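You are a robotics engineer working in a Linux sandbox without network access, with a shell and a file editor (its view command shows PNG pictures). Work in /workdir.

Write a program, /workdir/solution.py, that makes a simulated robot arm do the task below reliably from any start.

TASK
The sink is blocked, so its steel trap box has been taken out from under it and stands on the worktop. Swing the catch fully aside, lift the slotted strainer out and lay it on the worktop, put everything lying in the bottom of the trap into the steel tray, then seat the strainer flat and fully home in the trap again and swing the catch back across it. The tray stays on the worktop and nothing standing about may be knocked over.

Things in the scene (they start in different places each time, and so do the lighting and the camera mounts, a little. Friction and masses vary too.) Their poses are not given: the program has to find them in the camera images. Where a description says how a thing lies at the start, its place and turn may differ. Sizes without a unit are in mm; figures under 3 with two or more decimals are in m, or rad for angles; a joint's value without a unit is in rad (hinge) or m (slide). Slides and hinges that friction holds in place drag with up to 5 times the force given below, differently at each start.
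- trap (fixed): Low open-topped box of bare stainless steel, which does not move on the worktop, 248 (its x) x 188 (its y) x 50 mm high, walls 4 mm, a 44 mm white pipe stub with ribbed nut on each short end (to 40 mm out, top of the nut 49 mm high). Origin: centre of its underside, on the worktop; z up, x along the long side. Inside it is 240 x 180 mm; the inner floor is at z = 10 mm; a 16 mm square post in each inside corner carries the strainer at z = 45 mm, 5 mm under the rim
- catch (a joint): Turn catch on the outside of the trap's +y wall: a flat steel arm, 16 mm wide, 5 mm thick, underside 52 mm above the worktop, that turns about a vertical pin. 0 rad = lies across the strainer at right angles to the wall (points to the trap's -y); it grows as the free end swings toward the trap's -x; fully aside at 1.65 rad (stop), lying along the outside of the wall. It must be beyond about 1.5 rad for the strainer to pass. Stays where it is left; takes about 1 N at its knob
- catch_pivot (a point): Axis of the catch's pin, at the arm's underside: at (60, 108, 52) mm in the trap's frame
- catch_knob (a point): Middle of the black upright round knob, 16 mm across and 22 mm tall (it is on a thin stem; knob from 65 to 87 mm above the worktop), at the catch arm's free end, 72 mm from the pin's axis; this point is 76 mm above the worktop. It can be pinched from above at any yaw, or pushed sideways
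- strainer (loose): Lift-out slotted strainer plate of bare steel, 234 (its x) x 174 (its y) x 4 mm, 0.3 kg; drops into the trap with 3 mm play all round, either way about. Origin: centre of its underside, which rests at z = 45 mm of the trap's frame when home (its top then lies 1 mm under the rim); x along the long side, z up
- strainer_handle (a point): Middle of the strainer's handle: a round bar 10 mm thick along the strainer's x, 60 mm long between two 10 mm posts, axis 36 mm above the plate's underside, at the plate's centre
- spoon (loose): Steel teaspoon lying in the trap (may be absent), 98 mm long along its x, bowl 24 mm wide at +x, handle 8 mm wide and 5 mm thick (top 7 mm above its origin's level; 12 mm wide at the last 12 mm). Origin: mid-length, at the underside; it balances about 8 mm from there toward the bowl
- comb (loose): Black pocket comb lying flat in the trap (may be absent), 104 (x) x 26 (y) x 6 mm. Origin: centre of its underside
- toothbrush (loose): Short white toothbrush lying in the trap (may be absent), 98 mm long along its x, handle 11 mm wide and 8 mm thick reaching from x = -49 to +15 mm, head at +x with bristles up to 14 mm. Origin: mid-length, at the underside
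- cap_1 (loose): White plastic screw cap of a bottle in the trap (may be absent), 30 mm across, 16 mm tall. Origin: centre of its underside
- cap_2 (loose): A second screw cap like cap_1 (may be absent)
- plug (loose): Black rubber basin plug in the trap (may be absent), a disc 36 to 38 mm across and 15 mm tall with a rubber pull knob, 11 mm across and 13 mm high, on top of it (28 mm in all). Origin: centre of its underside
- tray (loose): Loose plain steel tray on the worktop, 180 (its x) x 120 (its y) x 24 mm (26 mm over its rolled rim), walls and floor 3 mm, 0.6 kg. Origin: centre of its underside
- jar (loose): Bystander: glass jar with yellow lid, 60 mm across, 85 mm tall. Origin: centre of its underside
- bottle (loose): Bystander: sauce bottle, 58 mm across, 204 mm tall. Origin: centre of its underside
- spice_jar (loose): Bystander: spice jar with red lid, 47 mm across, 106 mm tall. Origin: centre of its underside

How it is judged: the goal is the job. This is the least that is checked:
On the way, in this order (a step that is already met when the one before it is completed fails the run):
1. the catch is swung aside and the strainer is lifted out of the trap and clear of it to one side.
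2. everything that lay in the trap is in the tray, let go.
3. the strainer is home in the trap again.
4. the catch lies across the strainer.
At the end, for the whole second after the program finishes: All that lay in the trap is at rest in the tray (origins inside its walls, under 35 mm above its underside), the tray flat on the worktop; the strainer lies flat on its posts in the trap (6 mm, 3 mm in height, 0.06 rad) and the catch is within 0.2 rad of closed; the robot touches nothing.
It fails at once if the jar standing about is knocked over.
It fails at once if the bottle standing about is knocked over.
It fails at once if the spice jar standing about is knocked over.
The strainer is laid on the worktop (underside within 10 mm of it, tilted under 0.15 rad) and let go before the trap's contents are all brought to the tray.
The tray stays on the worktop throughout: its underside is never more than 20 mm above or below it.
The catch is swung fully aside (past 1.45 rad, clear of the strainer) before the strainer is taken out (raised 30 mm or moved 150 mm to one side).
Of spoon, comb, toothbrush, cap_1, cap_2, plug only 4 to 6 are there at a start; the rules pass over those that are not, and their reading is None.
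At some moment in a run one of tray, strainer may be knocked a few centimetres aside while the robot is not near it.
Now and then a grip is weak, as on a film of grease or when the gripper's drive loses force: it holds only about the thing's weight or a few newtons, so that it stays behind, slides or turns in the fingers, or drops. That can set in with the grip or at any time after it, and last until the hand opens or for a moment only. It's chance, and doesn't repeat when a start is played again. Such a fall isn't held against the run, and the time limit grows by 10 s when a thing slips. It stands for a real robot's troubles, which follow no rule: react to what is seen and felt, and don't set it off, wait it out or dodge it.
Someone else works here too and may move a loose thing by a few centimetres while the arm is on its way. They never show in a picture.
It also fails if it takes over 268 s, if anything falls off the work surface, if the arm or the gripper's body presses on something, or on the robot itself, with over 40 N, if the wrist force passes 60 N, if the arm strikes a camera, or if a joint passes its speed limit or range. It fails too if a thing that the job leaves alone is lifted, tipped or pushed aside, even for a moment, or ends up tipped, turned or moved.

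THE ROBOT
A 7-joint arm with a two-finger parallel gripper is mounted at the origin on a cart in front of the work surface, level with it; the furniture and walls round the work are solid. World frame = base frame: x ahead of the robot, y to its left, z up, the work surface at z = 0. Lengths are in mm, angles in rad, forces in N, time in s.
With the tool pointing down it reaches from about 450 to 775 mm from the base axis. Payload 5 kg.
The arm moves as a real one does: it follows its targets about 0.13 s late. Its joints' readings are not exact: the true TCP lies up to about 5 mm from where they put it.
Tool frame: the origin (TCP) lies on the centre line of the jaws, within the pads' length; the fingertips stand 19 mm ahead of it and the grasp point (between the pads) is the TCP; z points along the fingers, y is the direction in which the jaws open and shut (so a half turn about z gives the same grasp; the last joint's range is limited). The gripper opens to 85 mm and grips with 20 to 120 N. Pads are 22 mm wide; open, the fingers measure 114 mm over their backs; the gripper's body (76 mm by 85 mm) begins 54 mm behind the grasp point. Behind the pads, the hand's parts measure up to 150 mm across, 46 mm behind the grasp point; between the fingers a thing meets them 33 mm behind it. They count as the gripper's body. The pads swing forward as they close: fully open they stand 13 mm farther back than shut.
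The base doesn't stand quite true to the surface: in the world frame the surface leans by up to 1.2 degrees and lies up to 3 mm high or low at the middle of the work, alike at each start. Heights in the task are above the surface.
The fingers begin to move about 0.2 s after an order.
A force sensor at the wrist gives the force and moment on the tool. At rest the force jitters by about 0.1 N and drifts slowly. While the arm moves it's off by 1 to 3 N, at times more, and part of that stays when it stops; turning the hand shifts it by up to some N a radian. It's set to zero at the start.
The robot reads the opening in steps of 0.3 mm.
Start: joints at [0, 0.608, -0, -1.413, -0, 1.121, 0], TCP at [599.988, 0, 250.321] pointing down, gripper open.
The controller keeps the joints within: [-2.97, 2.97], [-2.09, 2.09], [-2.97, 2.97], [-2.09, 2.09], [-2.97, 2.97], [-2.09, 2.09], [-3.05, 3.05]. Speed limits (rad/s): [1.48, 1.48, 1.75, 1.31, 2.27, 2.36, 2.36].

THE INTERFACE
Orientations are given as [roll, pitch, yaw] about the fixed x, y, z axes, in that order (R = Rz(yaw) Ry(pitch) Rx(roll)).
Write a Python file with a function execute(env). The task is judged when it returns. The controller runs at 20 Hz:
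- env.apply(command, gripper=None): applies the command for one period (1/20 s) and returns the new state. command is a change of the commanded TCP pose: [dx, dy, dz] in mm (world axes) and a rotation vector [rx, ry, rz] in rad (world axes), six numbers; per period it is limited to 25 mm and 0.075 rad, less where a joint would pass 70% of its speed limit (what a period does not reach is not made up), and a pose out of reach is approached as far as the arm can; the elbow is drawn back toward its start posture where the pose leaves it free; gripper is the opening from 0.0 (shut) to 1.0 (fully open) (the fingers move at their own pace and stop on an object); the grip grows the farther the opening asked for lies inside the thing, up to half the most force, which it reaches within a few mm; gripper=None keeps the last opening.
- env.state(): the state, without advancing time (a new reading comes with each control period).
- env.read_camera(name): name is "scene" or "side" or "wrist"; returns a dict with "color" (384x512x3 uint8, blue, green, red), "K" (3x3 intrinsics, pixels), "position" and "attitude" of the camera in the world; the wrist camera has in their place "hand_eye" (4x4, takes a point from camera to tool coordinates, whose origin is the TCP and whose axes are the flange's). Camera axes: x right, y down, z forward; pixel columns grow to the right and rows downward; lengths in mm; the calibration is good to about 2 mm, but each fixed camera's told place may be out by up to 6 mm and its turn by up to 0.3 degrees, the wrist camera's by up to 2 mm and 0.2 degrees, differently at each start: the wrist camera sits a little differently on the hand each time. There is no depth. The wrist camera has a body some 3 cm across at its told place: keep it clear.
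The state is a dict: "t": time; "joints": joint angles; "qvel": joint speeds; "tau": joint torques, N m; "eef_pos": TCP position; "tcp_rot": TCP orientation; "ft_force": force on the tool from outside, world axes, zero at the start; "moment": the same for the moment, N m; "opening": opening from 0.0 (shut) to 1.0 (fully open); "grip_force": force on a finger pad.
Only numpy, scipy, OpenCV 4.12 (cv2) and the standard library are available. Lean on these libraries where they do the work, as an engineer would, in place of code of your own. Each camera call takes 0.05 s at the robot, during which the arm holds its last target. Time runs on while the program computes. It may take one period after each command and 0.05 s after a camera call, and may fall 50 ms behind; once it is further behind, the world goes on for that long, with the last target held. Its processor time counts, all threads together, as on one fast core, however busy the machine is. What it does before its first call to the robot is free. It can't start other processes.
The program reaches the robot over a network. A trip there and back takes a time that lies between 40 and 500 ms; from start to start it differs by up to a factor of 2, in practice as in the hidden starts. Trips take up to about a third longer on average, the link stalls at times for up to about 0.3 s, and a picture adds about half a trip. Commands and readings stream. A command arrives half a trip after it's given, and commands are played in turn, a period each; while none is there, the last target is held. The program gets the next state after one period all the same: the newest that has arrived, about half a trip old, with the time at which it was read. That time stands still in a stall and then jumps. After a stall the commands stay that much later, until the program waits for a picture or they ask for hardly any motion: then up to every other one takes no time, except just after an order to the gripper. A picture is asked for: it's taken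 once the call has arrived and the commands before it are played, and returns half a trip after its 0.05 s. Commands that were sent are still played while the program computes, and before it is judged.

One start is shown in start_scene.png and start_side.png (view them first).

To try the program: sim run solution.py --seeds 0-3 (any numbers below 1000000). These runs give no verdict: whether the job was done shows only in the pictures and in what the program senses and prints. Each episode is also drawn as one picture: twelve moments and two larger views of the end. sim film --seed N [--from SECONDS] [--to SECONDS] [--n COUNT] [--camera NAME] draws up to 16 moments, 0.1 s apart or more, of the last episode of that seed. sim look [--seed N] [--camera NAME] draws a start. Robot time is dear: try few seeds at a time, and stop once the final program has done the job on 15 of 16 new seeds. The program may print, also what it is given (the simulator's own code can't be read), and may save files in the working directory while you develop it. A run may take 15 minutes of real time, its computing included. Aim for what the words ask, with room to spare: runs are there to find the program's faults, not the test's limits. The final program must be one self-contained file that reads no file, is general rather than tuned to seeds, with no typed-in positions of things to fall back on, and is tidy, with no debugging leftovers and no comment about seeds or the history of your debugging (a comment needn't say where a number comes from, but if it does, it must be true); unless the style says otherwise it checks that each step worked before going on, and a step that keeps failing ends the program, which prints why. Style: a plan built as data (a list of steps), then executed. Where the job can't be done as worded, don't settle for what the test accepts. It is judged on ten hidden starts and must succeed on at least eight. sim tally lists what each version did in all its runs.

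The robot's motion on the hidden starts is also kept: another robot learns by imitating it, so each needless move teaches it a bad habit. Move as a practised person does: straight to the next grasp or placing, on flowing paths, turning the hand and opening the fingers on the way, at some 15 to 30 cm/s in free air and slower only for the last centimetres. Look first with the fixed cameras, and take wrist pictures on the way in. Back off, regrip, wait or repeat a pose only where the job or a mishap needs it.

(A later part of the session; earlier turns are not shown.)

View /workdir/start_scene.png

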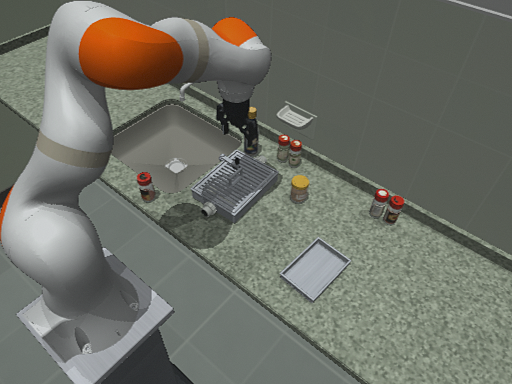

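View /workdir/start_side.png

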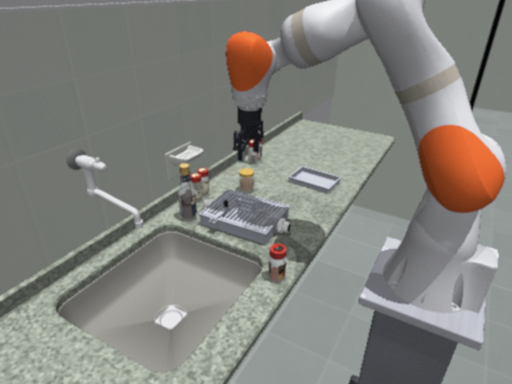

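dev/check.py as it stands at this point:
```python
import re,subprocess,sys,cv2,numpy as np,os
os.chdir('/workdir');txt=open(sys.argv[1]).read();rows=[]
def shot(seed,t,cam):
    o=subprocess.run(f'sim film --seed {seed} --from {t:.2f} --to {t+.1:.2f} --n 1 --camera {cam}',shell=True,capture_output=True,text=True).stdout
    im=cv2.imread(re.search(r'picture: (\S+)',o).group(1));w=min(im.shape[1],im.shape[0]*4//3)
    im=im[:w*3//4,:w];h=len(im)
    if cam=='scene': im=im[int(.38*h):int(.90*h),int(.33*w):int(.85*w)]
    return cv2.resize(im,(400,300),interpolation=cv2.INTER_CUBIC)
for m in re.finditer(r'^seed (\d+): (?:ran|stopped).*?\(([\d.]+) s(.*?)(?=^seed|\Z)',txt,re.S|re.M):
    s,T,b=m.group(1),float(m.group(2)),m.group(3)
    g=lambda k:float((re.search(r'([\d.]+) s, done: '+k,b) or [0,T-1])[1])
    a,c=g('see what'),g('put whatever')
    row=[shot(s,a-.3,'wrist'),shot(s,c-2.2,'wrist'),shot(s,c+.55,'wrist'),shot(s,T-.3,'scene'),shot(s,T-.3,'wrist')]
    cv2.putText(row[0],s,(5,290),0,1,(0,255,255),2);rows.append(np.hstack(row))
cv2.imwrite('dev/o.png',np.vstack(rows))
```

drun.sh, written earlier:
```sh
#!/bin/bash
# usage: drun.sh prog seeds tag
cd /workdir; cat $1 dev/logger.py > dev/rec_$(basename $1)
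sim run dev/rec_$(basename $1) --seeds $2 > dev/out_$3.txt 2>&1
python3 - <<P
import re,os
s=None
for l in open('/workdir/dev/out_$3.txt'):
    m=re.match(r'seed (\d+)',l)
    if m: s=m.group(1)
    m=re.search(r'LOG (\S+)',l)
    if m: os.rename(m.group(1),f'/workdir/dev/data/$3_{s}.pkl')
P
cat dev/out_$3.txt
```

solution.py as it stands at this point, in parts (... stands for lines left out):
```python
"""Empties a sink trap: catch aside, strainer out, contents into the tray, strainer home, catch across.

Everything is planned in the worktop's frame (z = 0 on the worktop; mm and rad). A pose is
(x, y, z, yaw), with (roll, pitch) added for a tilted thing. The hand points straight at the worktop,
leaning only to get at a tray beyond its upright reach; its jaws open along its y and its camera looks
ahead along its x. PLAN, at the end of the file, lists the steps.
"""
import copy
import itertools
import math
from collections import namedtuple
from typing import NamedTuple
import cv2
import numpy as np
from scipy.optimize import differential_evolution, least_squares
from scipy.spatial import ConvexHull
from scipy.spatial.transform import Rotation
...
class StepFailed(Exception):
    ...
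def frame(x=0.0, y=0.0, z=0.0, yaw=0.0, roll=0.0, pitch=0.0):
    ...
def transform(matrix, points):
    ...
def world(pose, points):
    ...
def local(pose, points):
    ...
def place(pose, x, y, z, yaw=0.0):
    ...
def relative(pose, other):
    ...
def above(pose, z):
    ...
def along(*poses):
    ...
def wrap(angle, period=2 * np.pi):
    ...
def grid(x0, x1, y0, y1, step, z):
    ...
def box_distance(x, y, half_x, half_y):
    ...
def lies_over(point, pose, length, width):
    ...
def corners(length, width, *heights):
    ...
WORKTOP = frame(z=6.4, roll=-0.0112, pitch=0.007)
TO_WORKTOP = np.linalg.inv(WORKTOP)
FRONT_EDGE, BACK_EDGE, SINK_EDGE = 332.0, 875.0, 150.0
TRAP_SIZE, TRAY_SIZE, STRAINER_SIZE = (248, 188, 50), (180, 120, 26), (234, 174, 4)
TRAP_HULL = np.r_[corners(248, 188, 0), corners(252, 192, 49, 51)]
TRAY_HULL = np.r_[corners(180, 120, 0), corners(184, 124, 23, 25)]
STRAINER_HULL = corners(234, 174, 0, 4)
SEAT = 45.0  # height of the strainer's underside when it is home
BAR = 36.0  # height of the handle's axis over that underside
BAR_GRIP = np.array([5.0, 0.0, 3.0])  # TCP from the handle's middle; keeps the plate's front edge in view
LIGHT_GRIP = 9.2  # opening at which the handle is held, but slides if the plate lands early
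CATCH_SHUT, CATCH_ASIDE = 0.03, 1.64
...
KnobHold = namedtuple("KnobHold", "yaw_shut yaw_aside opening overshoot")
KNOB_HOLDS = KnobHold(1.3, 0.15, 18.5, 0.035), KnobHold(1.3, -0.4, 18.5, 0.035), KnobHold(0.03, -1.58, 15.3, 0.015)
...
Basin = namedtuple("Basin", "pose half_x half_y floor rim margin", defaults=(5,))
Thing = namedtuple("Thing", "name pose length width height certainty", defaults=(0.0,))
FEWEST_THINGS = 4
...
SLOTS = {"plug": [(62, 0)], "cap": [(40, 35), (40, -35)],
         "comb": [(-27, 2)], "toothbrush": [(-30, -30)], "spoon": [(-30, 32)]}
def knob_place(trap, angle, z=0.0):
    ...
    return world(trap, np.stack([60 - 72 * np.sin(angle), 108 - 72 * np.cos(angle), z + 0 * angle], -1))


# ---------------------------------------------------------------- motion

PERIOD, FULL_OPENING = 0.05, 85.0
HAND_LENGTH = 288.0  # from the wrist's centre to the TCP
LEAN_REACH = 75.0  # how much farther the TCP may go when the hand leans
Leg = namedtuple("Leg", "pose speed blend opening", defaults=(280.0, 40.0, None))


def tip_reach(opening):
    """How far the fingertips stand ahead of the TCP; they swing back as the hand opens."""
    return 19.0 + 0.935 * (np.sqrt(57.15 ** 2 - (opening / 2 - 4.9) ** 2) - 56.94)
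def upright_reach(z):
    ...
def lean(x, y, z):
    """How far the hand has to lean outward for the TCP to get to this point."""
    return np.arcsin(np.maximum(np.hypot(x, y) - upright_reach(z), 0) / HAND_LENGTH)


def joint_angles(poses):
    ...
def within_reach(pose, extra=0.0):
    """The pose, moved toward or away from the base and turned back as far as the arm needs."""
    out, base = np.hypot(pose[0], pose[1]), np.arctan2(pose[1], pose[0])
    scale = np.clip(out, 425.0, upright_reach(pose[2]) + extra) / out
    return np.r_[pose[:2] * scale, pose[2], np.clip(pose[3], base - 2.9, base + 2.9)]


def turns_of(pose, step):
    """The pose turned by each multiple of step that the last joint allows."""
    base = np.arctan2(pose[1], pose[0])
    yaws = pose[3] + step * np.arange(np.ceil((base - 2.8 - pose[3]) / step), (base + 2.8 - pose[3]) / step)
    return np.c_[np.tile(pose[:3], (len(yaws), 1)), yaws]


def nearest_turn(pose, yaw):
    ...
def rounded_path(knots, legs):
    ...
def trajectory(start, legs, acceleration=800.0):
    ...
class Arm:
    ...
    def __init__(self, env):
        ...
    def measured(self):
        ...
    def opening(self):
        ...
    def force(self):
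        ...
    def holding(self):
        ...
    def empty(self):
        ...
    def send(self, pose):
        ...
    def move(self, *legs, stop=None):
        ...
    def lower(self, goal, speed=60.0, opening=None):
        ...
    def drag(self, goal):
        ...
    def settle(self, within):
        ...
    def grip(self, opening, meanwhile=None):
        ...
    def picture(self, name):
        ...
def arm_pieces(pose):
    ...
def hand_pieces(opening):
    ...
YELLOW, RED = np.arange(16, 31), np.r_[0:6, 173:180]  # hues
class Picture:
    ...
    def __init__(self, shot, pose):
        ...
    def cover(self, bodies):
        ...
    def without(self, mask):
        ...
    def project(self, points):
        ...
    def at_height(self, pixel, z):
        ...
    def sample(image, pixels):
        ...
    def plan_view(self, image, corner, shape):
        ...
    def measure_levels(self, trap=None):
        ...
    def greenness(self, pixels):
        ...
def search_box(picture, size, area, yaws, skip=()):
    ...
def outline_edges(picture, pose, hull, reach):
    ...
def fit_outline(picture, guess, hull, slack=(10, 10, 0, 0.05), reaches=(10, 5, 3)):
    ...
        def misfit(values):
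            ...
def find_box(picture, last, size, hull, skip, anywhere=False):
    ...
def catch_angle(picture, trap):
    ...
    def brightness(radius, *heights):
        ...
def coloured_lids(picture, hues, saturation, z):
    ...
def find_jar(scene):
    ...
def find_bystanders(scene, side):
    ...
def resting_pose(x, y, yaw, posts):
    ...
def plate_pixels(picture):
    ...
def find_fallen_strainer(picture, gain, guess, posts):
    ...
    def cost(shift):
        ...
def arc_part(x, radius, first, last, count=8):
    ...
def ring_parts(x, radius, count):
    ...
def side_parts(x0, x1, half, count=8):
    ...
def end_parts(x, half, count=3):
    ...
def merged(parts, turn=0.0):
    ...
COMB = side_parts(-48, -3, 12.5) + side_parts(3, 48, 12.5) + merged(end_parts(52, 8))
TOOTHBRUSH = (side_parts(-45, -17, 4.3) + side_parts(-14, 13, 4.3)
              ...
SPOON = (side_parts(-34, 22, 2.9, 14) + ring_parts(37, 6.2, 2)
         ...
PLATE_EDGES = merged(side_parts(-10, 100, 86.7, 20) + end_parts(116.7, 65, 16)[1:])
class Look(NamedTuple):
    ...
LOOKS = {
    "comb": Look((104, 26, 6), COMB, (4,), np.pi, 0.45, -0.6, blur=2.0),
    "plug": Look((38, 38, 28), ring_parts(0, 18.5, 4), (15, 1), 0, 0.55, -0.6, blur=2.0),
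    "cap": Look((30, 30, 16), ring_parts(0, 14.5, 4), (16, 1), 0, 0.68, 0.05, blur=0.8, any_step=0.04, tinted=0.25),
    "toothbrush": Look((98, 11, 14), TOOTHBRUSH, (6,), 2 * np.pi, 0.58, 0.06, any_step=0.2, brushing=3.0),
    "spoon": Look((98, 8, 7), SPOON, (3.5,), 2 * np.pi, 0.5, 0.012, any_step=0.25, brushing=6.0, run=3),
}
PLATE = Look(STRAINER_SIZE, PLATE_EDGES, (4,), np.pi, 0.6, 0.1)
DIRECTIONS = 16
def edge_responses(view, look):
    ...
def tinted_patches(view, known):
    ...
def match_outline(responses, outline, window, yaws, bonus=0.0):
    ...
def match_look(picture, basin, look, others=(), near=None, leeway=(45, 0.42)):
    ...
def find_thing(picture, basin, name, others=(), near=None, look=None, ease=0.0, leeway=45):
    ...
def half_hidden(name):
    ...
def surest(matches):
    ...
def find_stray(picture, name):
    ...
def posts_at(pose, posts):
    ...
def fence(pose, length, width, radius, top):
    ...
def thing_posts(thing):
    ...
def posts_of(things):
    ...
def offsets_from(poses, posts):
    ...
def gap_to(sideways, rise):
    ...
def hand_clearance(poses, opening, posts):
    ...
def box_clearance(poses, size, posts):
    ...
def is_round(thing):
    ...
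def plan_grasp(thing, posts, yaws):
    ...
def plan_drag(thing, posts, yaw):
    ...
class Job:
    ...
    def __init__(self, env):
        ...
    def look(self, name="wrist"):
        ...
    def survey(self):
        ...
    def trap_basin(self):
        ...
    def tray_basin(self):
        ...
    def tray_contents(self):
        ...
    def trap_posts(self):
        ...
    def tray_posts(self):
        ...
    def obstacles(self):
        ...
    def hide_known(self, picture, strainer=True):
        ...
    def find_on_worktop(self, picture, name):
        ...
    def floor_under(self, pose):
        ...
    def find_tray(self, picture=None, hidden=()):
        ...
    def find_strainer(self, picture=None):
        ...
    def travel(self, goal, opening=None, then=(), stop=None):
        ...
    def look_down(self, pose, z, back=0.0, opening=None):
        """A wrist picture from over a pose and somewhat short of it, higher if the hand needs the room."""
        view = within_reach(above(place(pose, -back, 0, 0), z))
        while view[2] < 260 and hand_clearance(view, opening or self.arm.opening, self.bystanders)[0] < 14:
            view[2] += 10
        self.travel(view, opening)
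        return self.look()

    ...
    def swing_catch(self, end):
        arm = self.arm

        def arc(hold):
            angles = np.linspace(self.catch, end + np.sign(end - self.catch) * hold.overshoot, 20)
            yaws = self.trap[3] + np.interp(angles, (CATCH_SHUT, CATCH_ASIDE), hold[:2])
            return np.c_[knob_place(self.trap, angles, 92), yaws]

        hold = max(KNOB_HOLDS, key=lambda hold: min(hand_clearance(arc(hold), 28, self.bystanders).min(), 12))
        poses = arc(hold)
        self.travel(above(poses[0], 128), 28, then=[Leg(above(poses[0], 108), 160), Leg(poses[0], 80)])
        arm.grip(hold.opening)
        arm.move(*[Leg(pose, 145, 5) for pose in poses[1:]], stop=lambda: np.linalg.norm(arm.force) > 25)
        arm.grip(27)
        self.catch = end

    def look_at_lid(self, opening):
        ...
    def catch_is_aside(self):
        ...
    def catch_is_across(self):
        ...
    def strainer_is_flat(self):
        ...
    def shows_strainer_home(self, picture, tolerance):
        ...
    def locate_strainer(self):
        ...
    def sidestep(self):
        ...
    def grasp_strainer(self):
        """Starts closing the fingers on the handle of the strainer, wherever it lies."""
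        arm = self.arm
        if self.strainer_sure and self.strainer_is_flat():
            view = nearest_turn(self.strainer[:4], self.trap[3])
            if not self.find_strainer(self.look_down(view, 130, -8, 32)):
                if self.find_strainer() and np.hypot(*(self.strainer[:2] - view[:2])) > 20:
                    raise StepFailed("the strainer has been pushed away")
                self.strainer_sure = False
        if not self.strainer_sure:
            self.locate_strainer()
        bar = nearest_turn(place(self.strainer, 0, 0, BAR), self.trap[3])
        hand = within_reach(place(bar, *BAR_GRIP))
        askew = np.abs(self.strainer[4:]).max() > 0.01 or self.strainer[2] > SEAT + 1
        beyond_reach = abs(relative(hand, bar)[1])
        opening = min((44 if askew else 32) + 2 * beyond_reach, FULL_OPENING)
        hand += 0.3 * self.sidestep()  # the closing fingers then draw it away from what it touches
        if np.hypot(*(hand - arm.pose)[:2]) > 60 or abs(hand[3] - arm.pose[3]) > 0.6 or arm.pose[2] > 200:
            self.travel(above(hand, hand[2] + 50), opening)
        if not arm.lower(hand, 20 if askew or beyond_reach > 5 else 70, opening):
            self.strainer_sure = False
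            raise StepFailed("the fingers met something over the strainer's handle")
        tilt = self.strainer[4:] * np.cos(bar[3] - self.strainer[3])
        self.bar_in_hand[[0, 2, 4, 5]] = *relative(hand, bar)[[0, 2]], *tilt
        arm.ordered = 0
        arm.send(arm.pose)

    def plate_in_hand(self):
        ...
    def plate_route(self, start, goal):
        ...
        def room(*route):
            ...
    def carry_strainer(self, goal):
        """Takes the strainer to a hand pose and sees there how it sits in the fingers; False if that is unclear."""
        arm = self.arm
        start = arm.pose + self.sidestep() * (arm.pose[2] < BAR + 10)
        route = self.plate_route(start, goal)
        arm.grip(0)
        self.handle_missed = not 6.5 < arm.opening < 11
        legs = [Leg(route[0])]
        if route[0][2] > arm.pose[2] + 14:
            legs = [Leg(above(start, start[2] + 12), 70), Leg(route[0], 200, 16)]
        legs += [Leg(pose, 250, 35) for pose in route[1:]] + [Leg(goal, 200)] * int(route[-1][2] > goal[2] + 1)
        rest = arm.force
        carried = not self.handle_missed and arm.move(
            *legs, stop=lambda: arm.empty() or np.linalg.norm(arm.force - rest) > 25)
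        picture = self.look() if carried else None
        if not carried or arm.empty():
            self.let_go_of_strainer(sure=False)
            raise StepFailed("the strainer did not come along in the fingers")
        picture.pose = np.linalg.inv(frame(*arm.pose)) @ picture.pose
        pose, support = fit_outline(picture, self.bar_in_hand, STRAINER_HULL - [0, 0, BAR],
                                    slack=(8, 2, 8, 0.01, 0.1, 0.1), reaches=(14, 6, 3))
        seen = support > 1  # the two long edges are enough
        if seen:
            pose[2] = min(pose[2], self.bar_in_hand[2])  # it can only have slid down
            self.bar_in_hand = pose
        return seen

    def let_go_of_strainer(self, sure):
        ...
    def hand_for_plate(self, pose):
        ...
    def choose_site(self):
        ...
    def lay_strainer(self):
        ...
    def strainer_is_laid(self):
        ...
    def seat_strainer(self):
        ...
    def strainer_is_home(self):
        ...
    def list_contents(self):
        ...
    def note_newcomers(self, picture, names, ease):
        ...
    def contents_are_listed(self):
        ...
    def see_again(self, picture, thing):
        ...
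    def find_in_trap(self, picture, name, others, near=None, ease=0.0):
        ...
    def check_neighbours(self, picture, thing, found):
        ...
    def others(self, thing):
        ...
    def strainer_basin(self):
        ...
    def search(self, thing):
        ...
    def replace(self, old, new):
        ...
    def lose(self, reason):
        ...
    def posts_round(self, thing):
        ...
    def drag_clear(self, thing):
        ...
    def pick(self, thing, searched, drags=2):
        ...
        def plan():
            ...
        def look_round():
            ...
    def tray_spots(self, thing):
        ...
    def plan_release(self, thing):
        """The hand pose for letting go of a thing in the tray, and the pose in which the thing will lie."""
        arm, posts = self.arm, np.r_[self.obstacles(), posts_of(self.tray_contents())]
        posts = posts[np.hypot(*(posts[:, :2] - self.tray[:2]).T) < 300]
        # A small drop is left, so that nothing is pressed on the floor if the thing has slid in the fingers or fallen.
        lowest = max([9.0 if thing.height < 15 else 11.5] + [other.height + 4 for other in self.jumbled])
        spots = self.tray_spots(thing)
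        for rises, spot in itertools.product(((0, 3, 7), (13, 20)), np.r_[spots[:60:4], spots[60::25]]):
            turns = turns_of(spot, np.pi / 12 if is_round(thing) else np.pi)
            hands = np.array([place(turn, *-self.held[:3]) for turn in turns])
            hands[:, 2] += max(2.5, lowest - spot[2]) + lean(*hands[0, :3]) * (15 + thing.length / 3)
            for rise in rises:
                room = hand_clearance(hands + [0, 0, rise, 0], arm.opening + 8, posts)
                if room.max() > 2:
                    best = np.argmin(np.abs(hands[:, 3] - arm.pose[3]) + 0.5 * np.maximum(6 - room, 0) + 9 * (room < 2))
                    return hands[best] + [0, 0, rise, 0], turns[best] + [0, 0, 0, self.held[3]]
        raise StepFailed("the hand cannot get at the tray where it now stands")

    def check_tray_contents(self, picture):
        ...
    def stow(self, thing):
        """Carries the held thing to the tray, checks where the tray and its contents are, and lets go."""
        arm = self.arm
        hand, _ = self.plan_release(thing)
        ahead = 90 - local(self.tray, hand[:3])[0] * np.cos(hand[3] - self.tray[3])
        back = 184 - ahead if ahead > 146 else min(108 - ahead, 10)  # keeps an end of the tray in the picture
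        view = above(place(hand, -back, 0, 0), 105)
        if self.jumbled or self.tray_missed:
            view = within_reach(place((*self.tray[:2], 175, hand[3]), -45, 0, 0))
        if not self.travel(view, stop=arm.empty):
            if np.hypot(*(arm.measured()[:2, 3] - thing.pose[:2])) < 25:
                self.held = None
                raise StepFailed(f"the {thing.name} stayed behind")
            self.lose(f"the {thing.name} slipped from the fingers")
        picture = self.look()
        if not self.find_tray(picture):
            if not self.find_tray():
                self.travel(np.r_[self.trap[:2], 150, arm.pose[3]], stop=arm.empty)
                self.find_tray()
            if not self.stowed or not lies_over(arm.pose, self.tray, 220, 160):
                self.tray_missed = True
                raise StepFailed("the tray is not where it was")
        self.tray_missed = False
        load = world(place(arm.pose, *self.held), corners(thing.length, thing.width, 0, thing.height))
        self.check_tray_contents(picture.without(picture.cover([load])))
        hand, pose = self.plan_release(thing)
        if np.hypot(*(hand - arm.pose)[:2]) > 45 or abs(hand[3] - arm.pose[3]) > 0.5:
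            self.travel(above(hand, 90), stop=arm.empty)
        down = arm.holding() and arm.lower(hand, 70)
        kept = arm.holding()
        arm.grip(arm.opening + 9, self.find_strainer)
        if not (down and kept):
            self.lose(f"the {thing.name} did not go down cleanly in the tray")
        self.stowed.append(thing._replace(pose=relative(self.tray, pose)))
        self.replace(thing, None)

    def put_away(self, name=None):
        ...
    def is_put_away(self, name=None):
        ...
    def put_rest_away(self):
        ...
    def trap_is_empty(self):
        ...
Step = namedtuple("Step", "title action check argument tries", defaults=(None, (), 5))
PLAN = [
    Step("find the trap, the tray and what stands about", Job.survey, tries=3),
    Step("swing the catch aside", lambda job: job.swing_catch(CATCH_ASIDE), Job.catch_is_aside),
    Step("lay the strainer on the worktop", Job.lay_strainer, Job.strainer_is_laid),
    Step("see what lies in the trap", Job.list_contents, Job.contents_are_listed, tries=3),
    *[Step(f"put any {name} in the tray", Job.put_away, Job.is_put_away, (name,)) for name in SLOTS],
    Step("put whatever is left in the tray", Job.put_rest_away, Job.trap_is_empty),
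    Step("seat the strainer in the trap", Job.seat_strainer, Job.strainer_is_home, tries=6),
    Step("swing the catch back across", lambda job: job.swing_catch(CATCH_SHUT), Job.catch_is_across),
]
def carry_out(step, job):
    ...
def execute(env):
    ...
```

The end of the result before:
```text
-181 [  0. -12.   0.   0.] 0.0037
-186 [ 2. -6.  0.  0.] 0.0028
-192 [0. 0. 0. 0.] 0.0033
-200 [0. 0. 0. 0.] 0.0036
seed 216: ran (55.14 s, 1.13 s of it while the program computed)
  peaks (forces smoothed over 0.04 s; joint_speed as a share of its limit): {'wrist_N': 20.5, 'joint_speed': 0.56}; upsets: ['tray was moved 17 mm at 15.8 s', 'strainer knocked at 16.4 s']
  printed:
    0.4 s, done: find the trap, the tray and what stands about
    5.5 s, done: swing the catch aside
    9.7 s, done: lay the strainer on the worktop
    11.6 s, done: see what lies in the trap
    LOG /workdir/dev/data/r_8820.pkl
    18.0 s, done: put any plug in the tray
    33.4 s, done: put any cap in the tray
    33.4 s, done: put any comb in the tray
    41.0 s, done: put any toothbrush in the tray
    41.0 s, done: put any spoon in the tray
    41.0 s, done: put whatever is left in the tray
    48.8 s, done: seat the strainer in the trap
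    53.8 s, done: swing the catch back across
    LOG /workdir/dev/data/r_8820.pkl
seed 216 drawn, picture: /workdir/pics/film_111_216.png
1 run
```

```bash
cd /workdir; python3 - <<'E'
import subprocess,re,cv2,numpy as np,pickle,sys
sys.path.insert(0,'/workdir'); import solution as S
def film(seed,a,b,n,cam):
    o=subprocess.run(f'sim film --seed {seed} --from {a} --to {b} --n {n} --camera {cam}',shell=True,capture_output=True,text=True).stdout
    return cv2.imread(re.search(r'picture: (\S+)',o).group(1))
cv2.imwrite('dev/o.png',film(216,43,46.3,12,'wrist'))
for c,g,s in pickle.load(open('dev/data/t_216.pkl','rb'))['steps'][::2]:
    if 44<s['t']<45.8: print(round(s['t'],2),S.transform(S.TO_WORKTOP,s['eef_pos']).round(1),np.round(s['ft_force'],1),round(s['opening']*85,1))
E
```

View /workdir/dev/o.png

```text
44.04 [ 525.7 -126.5   80.8] [-0.3 -0.1 -0.7] 31.9
44.14 [ 525.3 -126.3   64.2] [-0.6  0.2 -0.8] 31.9
44.24 [ 525.1 -126.2   52.9] [-0.2  0.7 -0.7] 31.9
44.34 [ 525.1 -126.2   45.1] [-0.6  0.1 -1.2] 31.9
44.43 [ 525.1 -126.2   40.8] [-0.1 -0.1 -0.9] 31.9
44.54 [ 525.1 -126.2   39.3] [-0.1 -0.   0.1] 31.9
44.64 [ 525.2 -126.2   39.1] [-0.4  0.1  0.1] 20.1
44.74 [ 525.2 -126.2   39.1] [-1.7  0.8  8.9] 7.7
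44.84 [ 525.2 -126.2   39.1] [-1.8  0.7  6.4] 7.7
44.94 [ 525.2 -126.3   39.2] [-0.2  0.7 -3. ] 7.7
45.04 [ 525.4 -128.5   41.1] [-0.   0.7 -4.3] 7.7
45.14 [ 525.9 -132.4   45.4] [ 0.   0.5 -6.4] 7.7
45.23 [ 526.5 -135.9   50.8] [ 0.1 -0.6 -3.5] 7.7
45.34 [ 526.8 -138.9   61.5] [ 0.  -1.5 -4.1] 7.7
45.44 [ 527.1 -139.9   77.7] [ 0.  -0.  -3.8] 7.7
45.54 [ 527.2 -139.6   95.8] [ 0.2 -1.  -0.7] 7.7
45.64 [ 526.6 -134.5  109.6] [ 0.6 -2.  -1. ] 7.7
45.74 [ 525.  -121.   117.1] [ 0.3 -1.9 -1.5] 7.7
```

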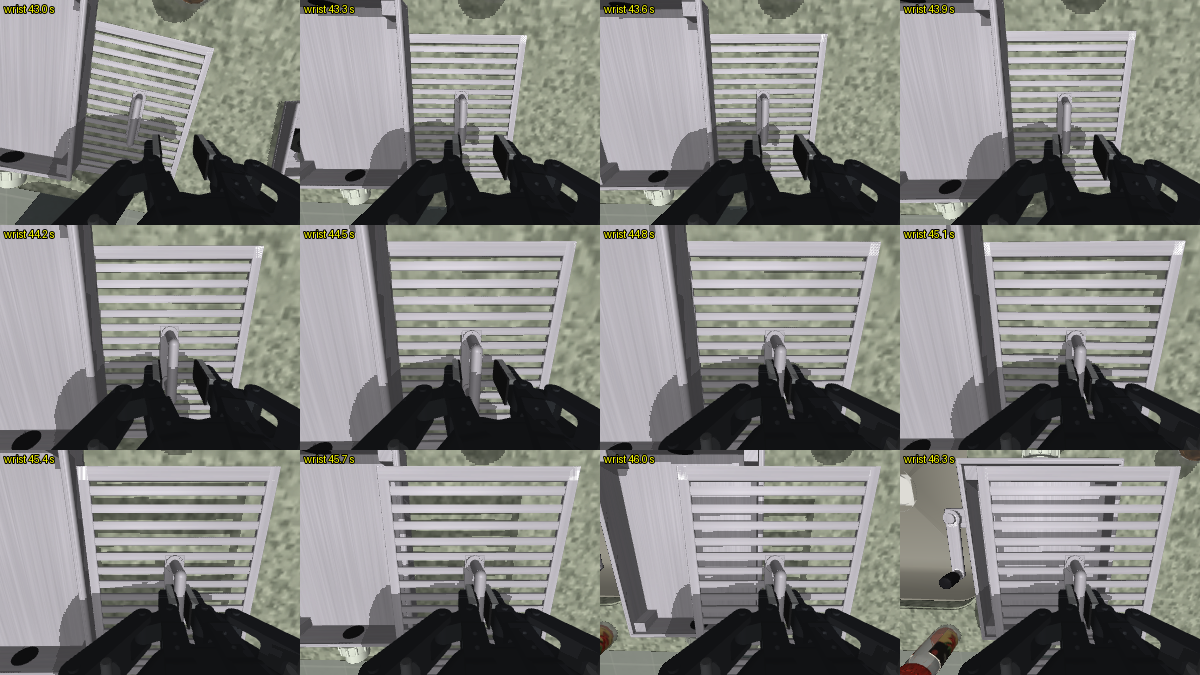

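```bash
cd /workdir; md5sum solution.py; F='done: (put|find|see|swing the catch as|lay|seat)|printed|drawn'; sim run solution.py --seeds 220-223 > dev/y1.txt 2>&1; grep -vE "$F" dev/y1.txt; python3 dev/check.py dev/y1.txt
```

View /workdir/dev/o.png

```text
1b6d741664eab82d65fca1545705bc75  solution.py
seed 220: ran (91.02 s, 0.75 s of it while the program computed)
  peaks (forces smoothed over 0.04 s; joint_speed as a share of its limit): {'wrist_N': 21.13, 'joint_speed': 0.58}; upsets: ['strainer knocked at 13.2 s']
    39.0 s, put any comb in the tray: the comb stayed behind
    71.6 s, seat the strainer in the trap: the strainer sat crooked in the fingers and was laid down for a new grip
    75.0 s, seat the strainer in the trap: the strainer did not come along in the fingers
    89.7 s, done: swing the catch back across
seed 221: ran (70.56 s, 0.59 s of it while the program computed)
  peaks (forces smoothed over 0.04 s; joint_speed as a share of its limit): {'wrist_N': 20.69, 'joint_speed': 0.56}; upsets: ['tray was moved 17 mm at 7.8 s']
    49.9 s, put any spoon in the tray: the spoon stayed behind
    69.2 s, done: swing the catch back across
seed 222: ran (34.15 s, 0.9 s of it while the program computed)
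  peaks (forces smoothed over 0.04 s; joint_speed as a share of its limit): {'wrist_N': 16.18, 'joint_speed': 0.56}; upsets: ['tray was moved 31 mm at 8.1 s', 'tray knocked at 29.0 s']
    32.8 s, put any comb in the tray: the hand cannot get at the tray where it now stands
    32.8 s, put any comb in the tray: the hand cannot get at the tray where it now stands
    32.8 s, put any comb in the tray: the hand cannot get at the tray where it now stands
    32.8 s, put any comb in the tray: the hand cannot get at the tray where it now stands
    32.8 s, put any comb in the tray: the hand cannot get at the tray where it now stands
    Giving up: could not put any comb in the tray: the hand cannot get at the tray where it now stands
seed 223: ran (53.93 s, 0.85 s of it while the program computed)
  peaks (forces smoothed over 0.04 s; joint_speed as a share of its limit): {'wrist_N': 15.42, 'joint_speed': 0.57}; upsets: ['tray was moved 23 mm at 7.9 s', 'tray knocked at 34.4 s']
    52.6 s, done: swing the catch back across
4 run
```

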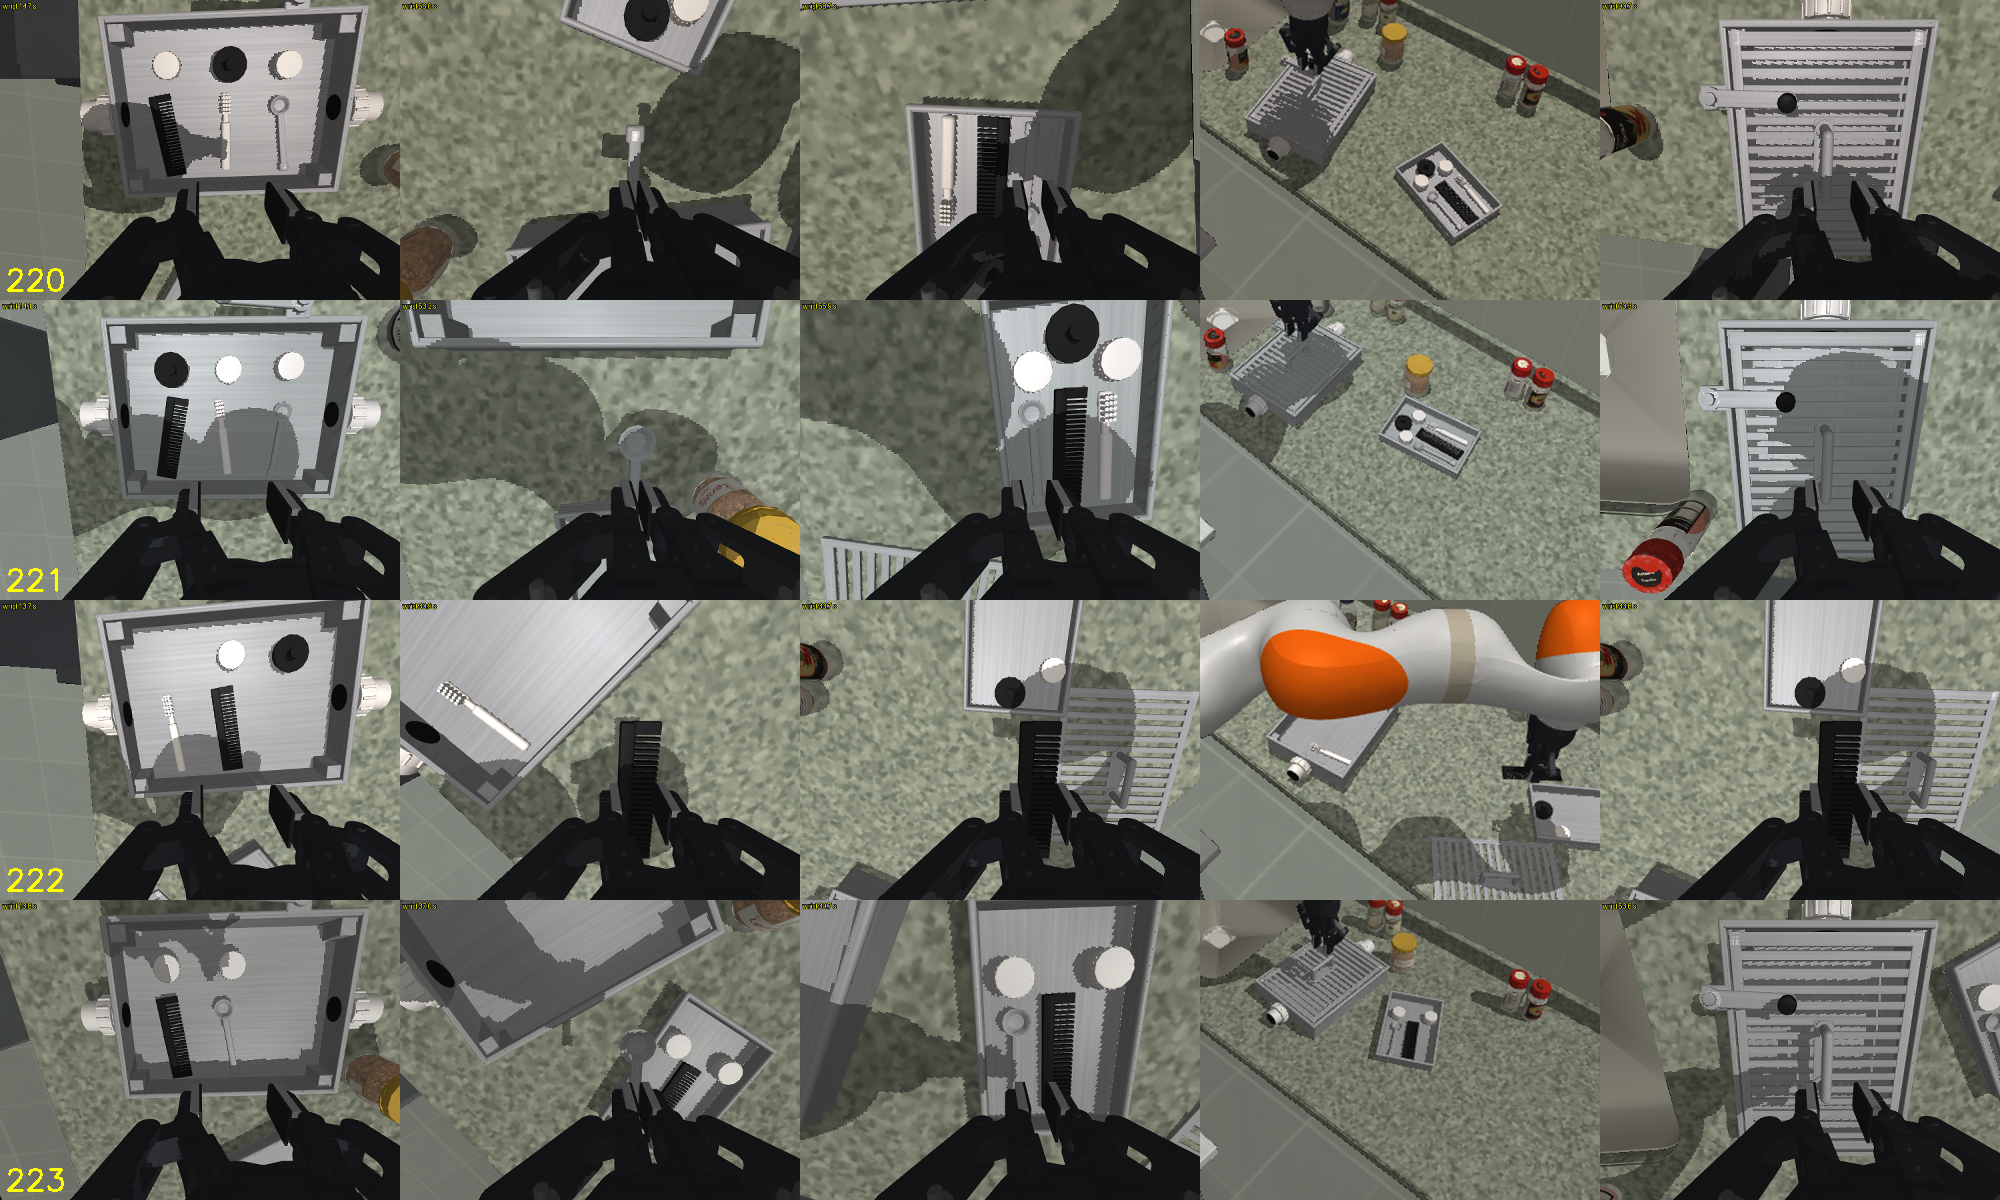

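```bash
cd /workdir; python3 - <<'E'
import subprocess,re,cv2,numpy as np
def film(seed,a,b,n,cam):
    o=subprocess.run(f'sim film --seed {seed} --from {a} --to {b} --n {n} --camera {cam}',shell=True,capture_output=True,text=True).stdout
    return cv2.imread(re.search(r'picture: (\S+)',o).group(1))
cv2.imwrite('dev/o.png',np.vstack([film(222,28.8,30,4,'scene')]))
cv2.imwrite('dev/o2.png',np.vstack([film(220,60.5,68,16,'wrist'),film(220,71,78.5,16,'wrist')]))
E
```

View /workdir/dev/o.png

View /workdir/dev/o2.png

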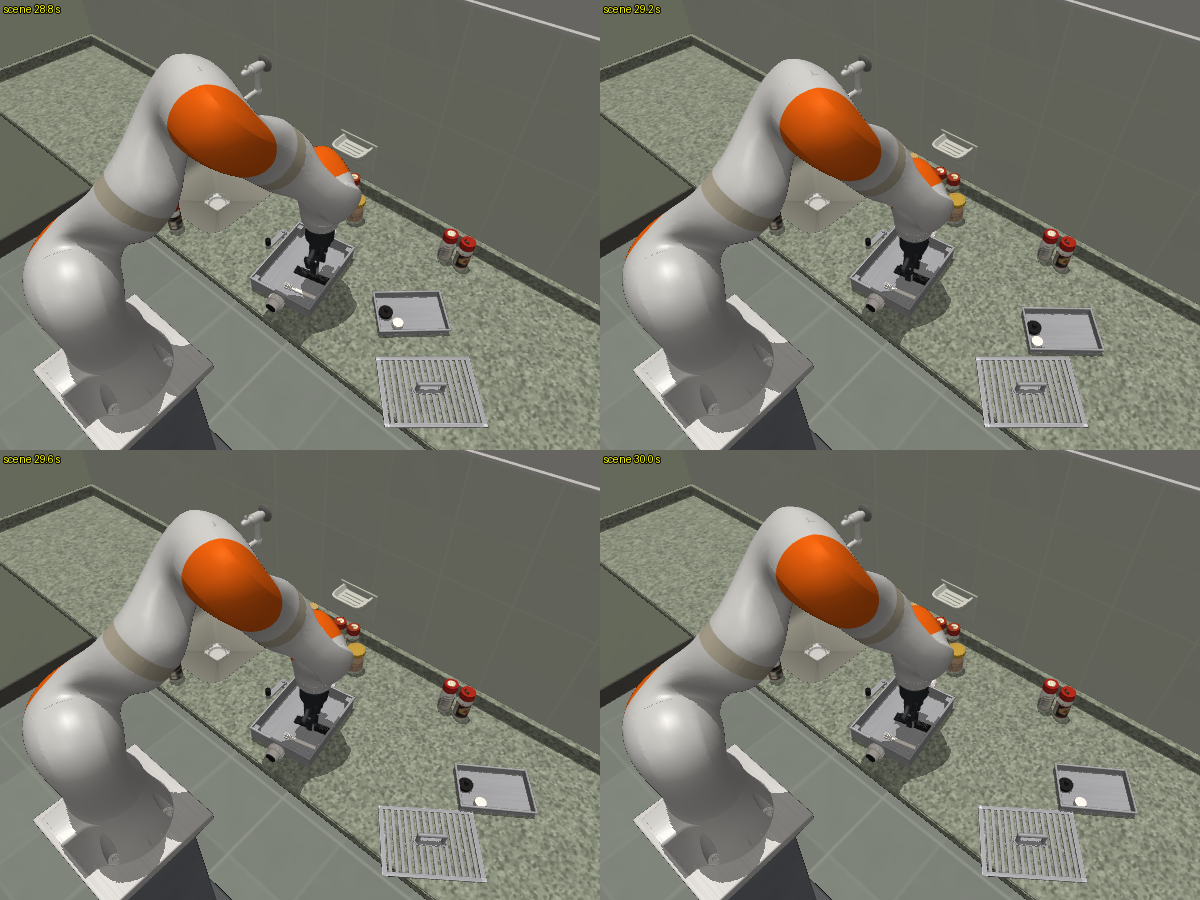

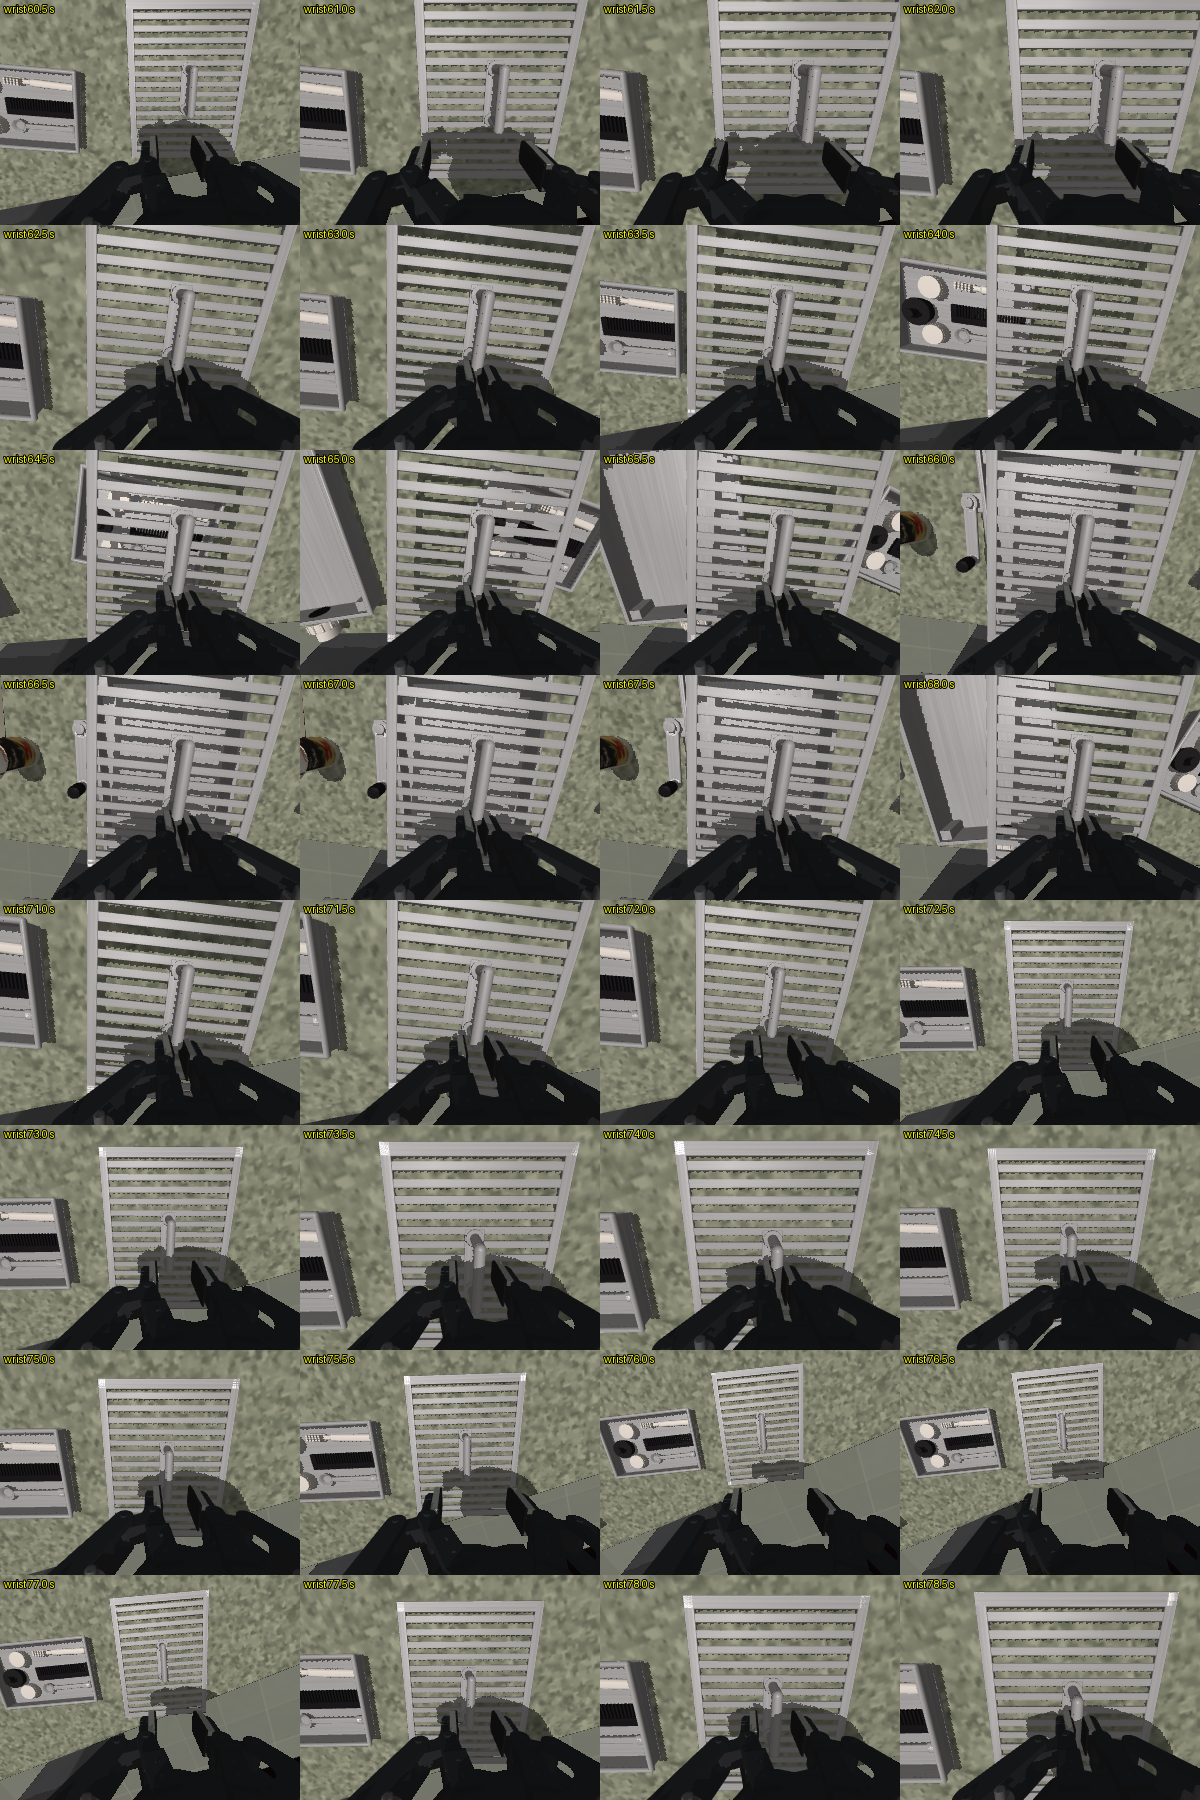

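```bash
cd /workdir; cp solution.py dev/solution_v29.py; cat > dev/patch5.py <<'E'
s=open('/workdir/dev/solution_v29.py').read()
def rep(a,b):
    global s
    assert s.count(a)==1,(s.count(a),a)
    s=s.replace(a,b)
rep("leaning only to get at a tray beyond its upright reach; its jaws open along its y and its camera looks\nahead","leaning only to get at what lies beyond its upright reach; its jaws open along its y and its camera looks\nahead")
rep("LEAN_REACH = 75.0","LEAN_REACH = 150.0")
rep('''def turns_of(pose, step):
''','''def viewpoint(pose):
    """The pose or, beyond the upright reach, one short of it from which the leaning hand points at the same spot."""
    return within_reach(pose, min(np.sin(lean(*pose[:3])) * HAND_LENGTH ** 2 / (HAND_LENGTH + pose[2]), LEAN_REACH))


def turns_of(pose, step):
''')
rep("np.arcsin(np.maximum(np.hypot(x, y) - upright_reach(z), 0) / HAND_LENGTH)","np.arcsin(np.clip((np.hypot(x, y) - upright_reach(z)) / HAND_LENGTH, 0, 1))")
rep("view = within_reach(above(place(pose, -back, 0, 0), z))","view = viewpoint(above(place(pose, -back, 0, 0), z))")
rep("view = above(place(hand, -back, 0, 0), 105)","view = viewpoint(above(place(hand, -back, 0, 0), 105))")
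rep("view = within_reach(place((*self.tray[:2], 175, hand[3]), -45, 0, 0))","view = viewpoint(place((*self.tray[:2], 175, hand[3]), -45, 0, 0))")
rep('''        hand = within_reach(place(bar, *BAR_GRIP))
''','''        slant = lean(*bar[:3])
        hand = within_reach(place(bar, *BAR_GRIP), LEAN_REACH * (slant > 0.02))
''')
rep("(44 if askew else 32) + 2 * beyond_reach,","(44 if askew else 32) + 2 * beyond_reach + 50 * slant,")
rep('''        arm = self.arm
        start = arm.pose + self.sidestep() * (arm.pose[2] < BAR + 10)
''','''        arm, upright = self.arm, within_reach(self.arm.pose)
        self.strainer[:2] += upright[:2] - arm.pose[:2]
        start = upright + self.sidestep() * (arm.pose[2] < BAR + 10)
''')
rep('''        legs += [Leg(pose, 250, 35) for pose in route[1:]]''','''        if lean(*arm.pose[:3]) > 0.02:
            legs.insert(0, Leg(upright, 90, 3))  # draws the plate in along the worktop, which keeps it level
        legs += [Leg(pose, 250, 35) for pose in route[1:]]''')
rep('''            hands[:, 2] += max(2.5, lowest - spot[2]) + lean(*hands[0, :3]) * (15 + thing.length / 3)
''','''            slant = lean(*hands[0, :3])
            hands[:, 2] += max(2.5, lowest - spot[2]) + slant * (15 + thing.length / 3)
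''')
rep("hand_clearance(hands + [0, 0, rise, 0], arm.opening + 8, posts)","hand_clearance(hands + [0, 0, rise - 25 * slant, 0], arm.opening + 8, posts)")
open('/workdir/solution.py','w').write(s)
E
python3 dev/patch5.py; awk 'length>120' solution.py; dev/drun.sh solution.py 222 u;  dev/drun.sh solution.py 220 u
```

```text
seed 222: ran (61.73 s, 0.96 s of it while the program computed)
  peaks (forces smoothed over 0.04 s; joint_speed as a share of its limit): {'wrist_N': 16.23, 'joint_speed': 0.57}; upsets: ['tray was moved 31 mm at 8.1 s', 'tray knocked at 29.0 s']
  printed:
    0.4 s, done: find the trap, the tray and what stands about
    5.7 s, done: swing the catch aside
    11.1 s, done: lay the strainer on the worktop
    14.0 s, done: see what lies in the trap
    LOG /workdir/dev/data/r_9247.pkl
    20.1 s, done: put any plug in the tray
    26.6 s, done: put any cap in the tray
    35.2 s, done: put any comb in the tray
    46.0 s, done: put any toothbrush in the tray
    46.0 s, done: put any spoon in the tray
    46.0 s, done: put whatever is left in the tray
    55.3 s, done: seat the strainer in the trap
    60.4 s, done: swing the catch back across
    LOG /workdir/dev/data/r_9247.pkl
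seed 222 drawn, picture: /workdir/pics/film_116_222.png
1 run
seed 220: ran (86.58 s, 0.92 s of it while the program computed)
  peaks (forces smoothed over 0.04 s; joint_speed as a share of its limit): {'wrist_N': 21.12, 'joint_speed': 0.56}; upsets: ['strainer knocked at 13.1 s']
  printed:
    0.4 s, done: find the trap, the tray and what stands about
    5.9 s, done: swing the catch aside
    11.7 s, done: lay the strainer on the worktop
    14.9 s, done: see what lies in the trap
    20.7 s, done: put any plug in the tray
    35.0 s, done: put any cap in the tray
    LOG /workdir/dev/data/r_9273.pkl
    41.8 s, done: put any comb in the tray
    48.8 s, done: put any toothbrush in the tray
    56.2 s, done: put any spoon in the tray
    56.2 s, done: put whatever is left in the tray
    70.0 s, seat the strainer in the trap: the strainer sat crooked in the fingers and was laid down for a new grip
    79.6 s, done: seat the strainer in the trap
    85.2 s, done: swing the catch back across
    LOG /workdir/dev/data/r_9273.pkl
seed 220 drawn, picture: /workdir/pics/film_117_220.png
1 run
```

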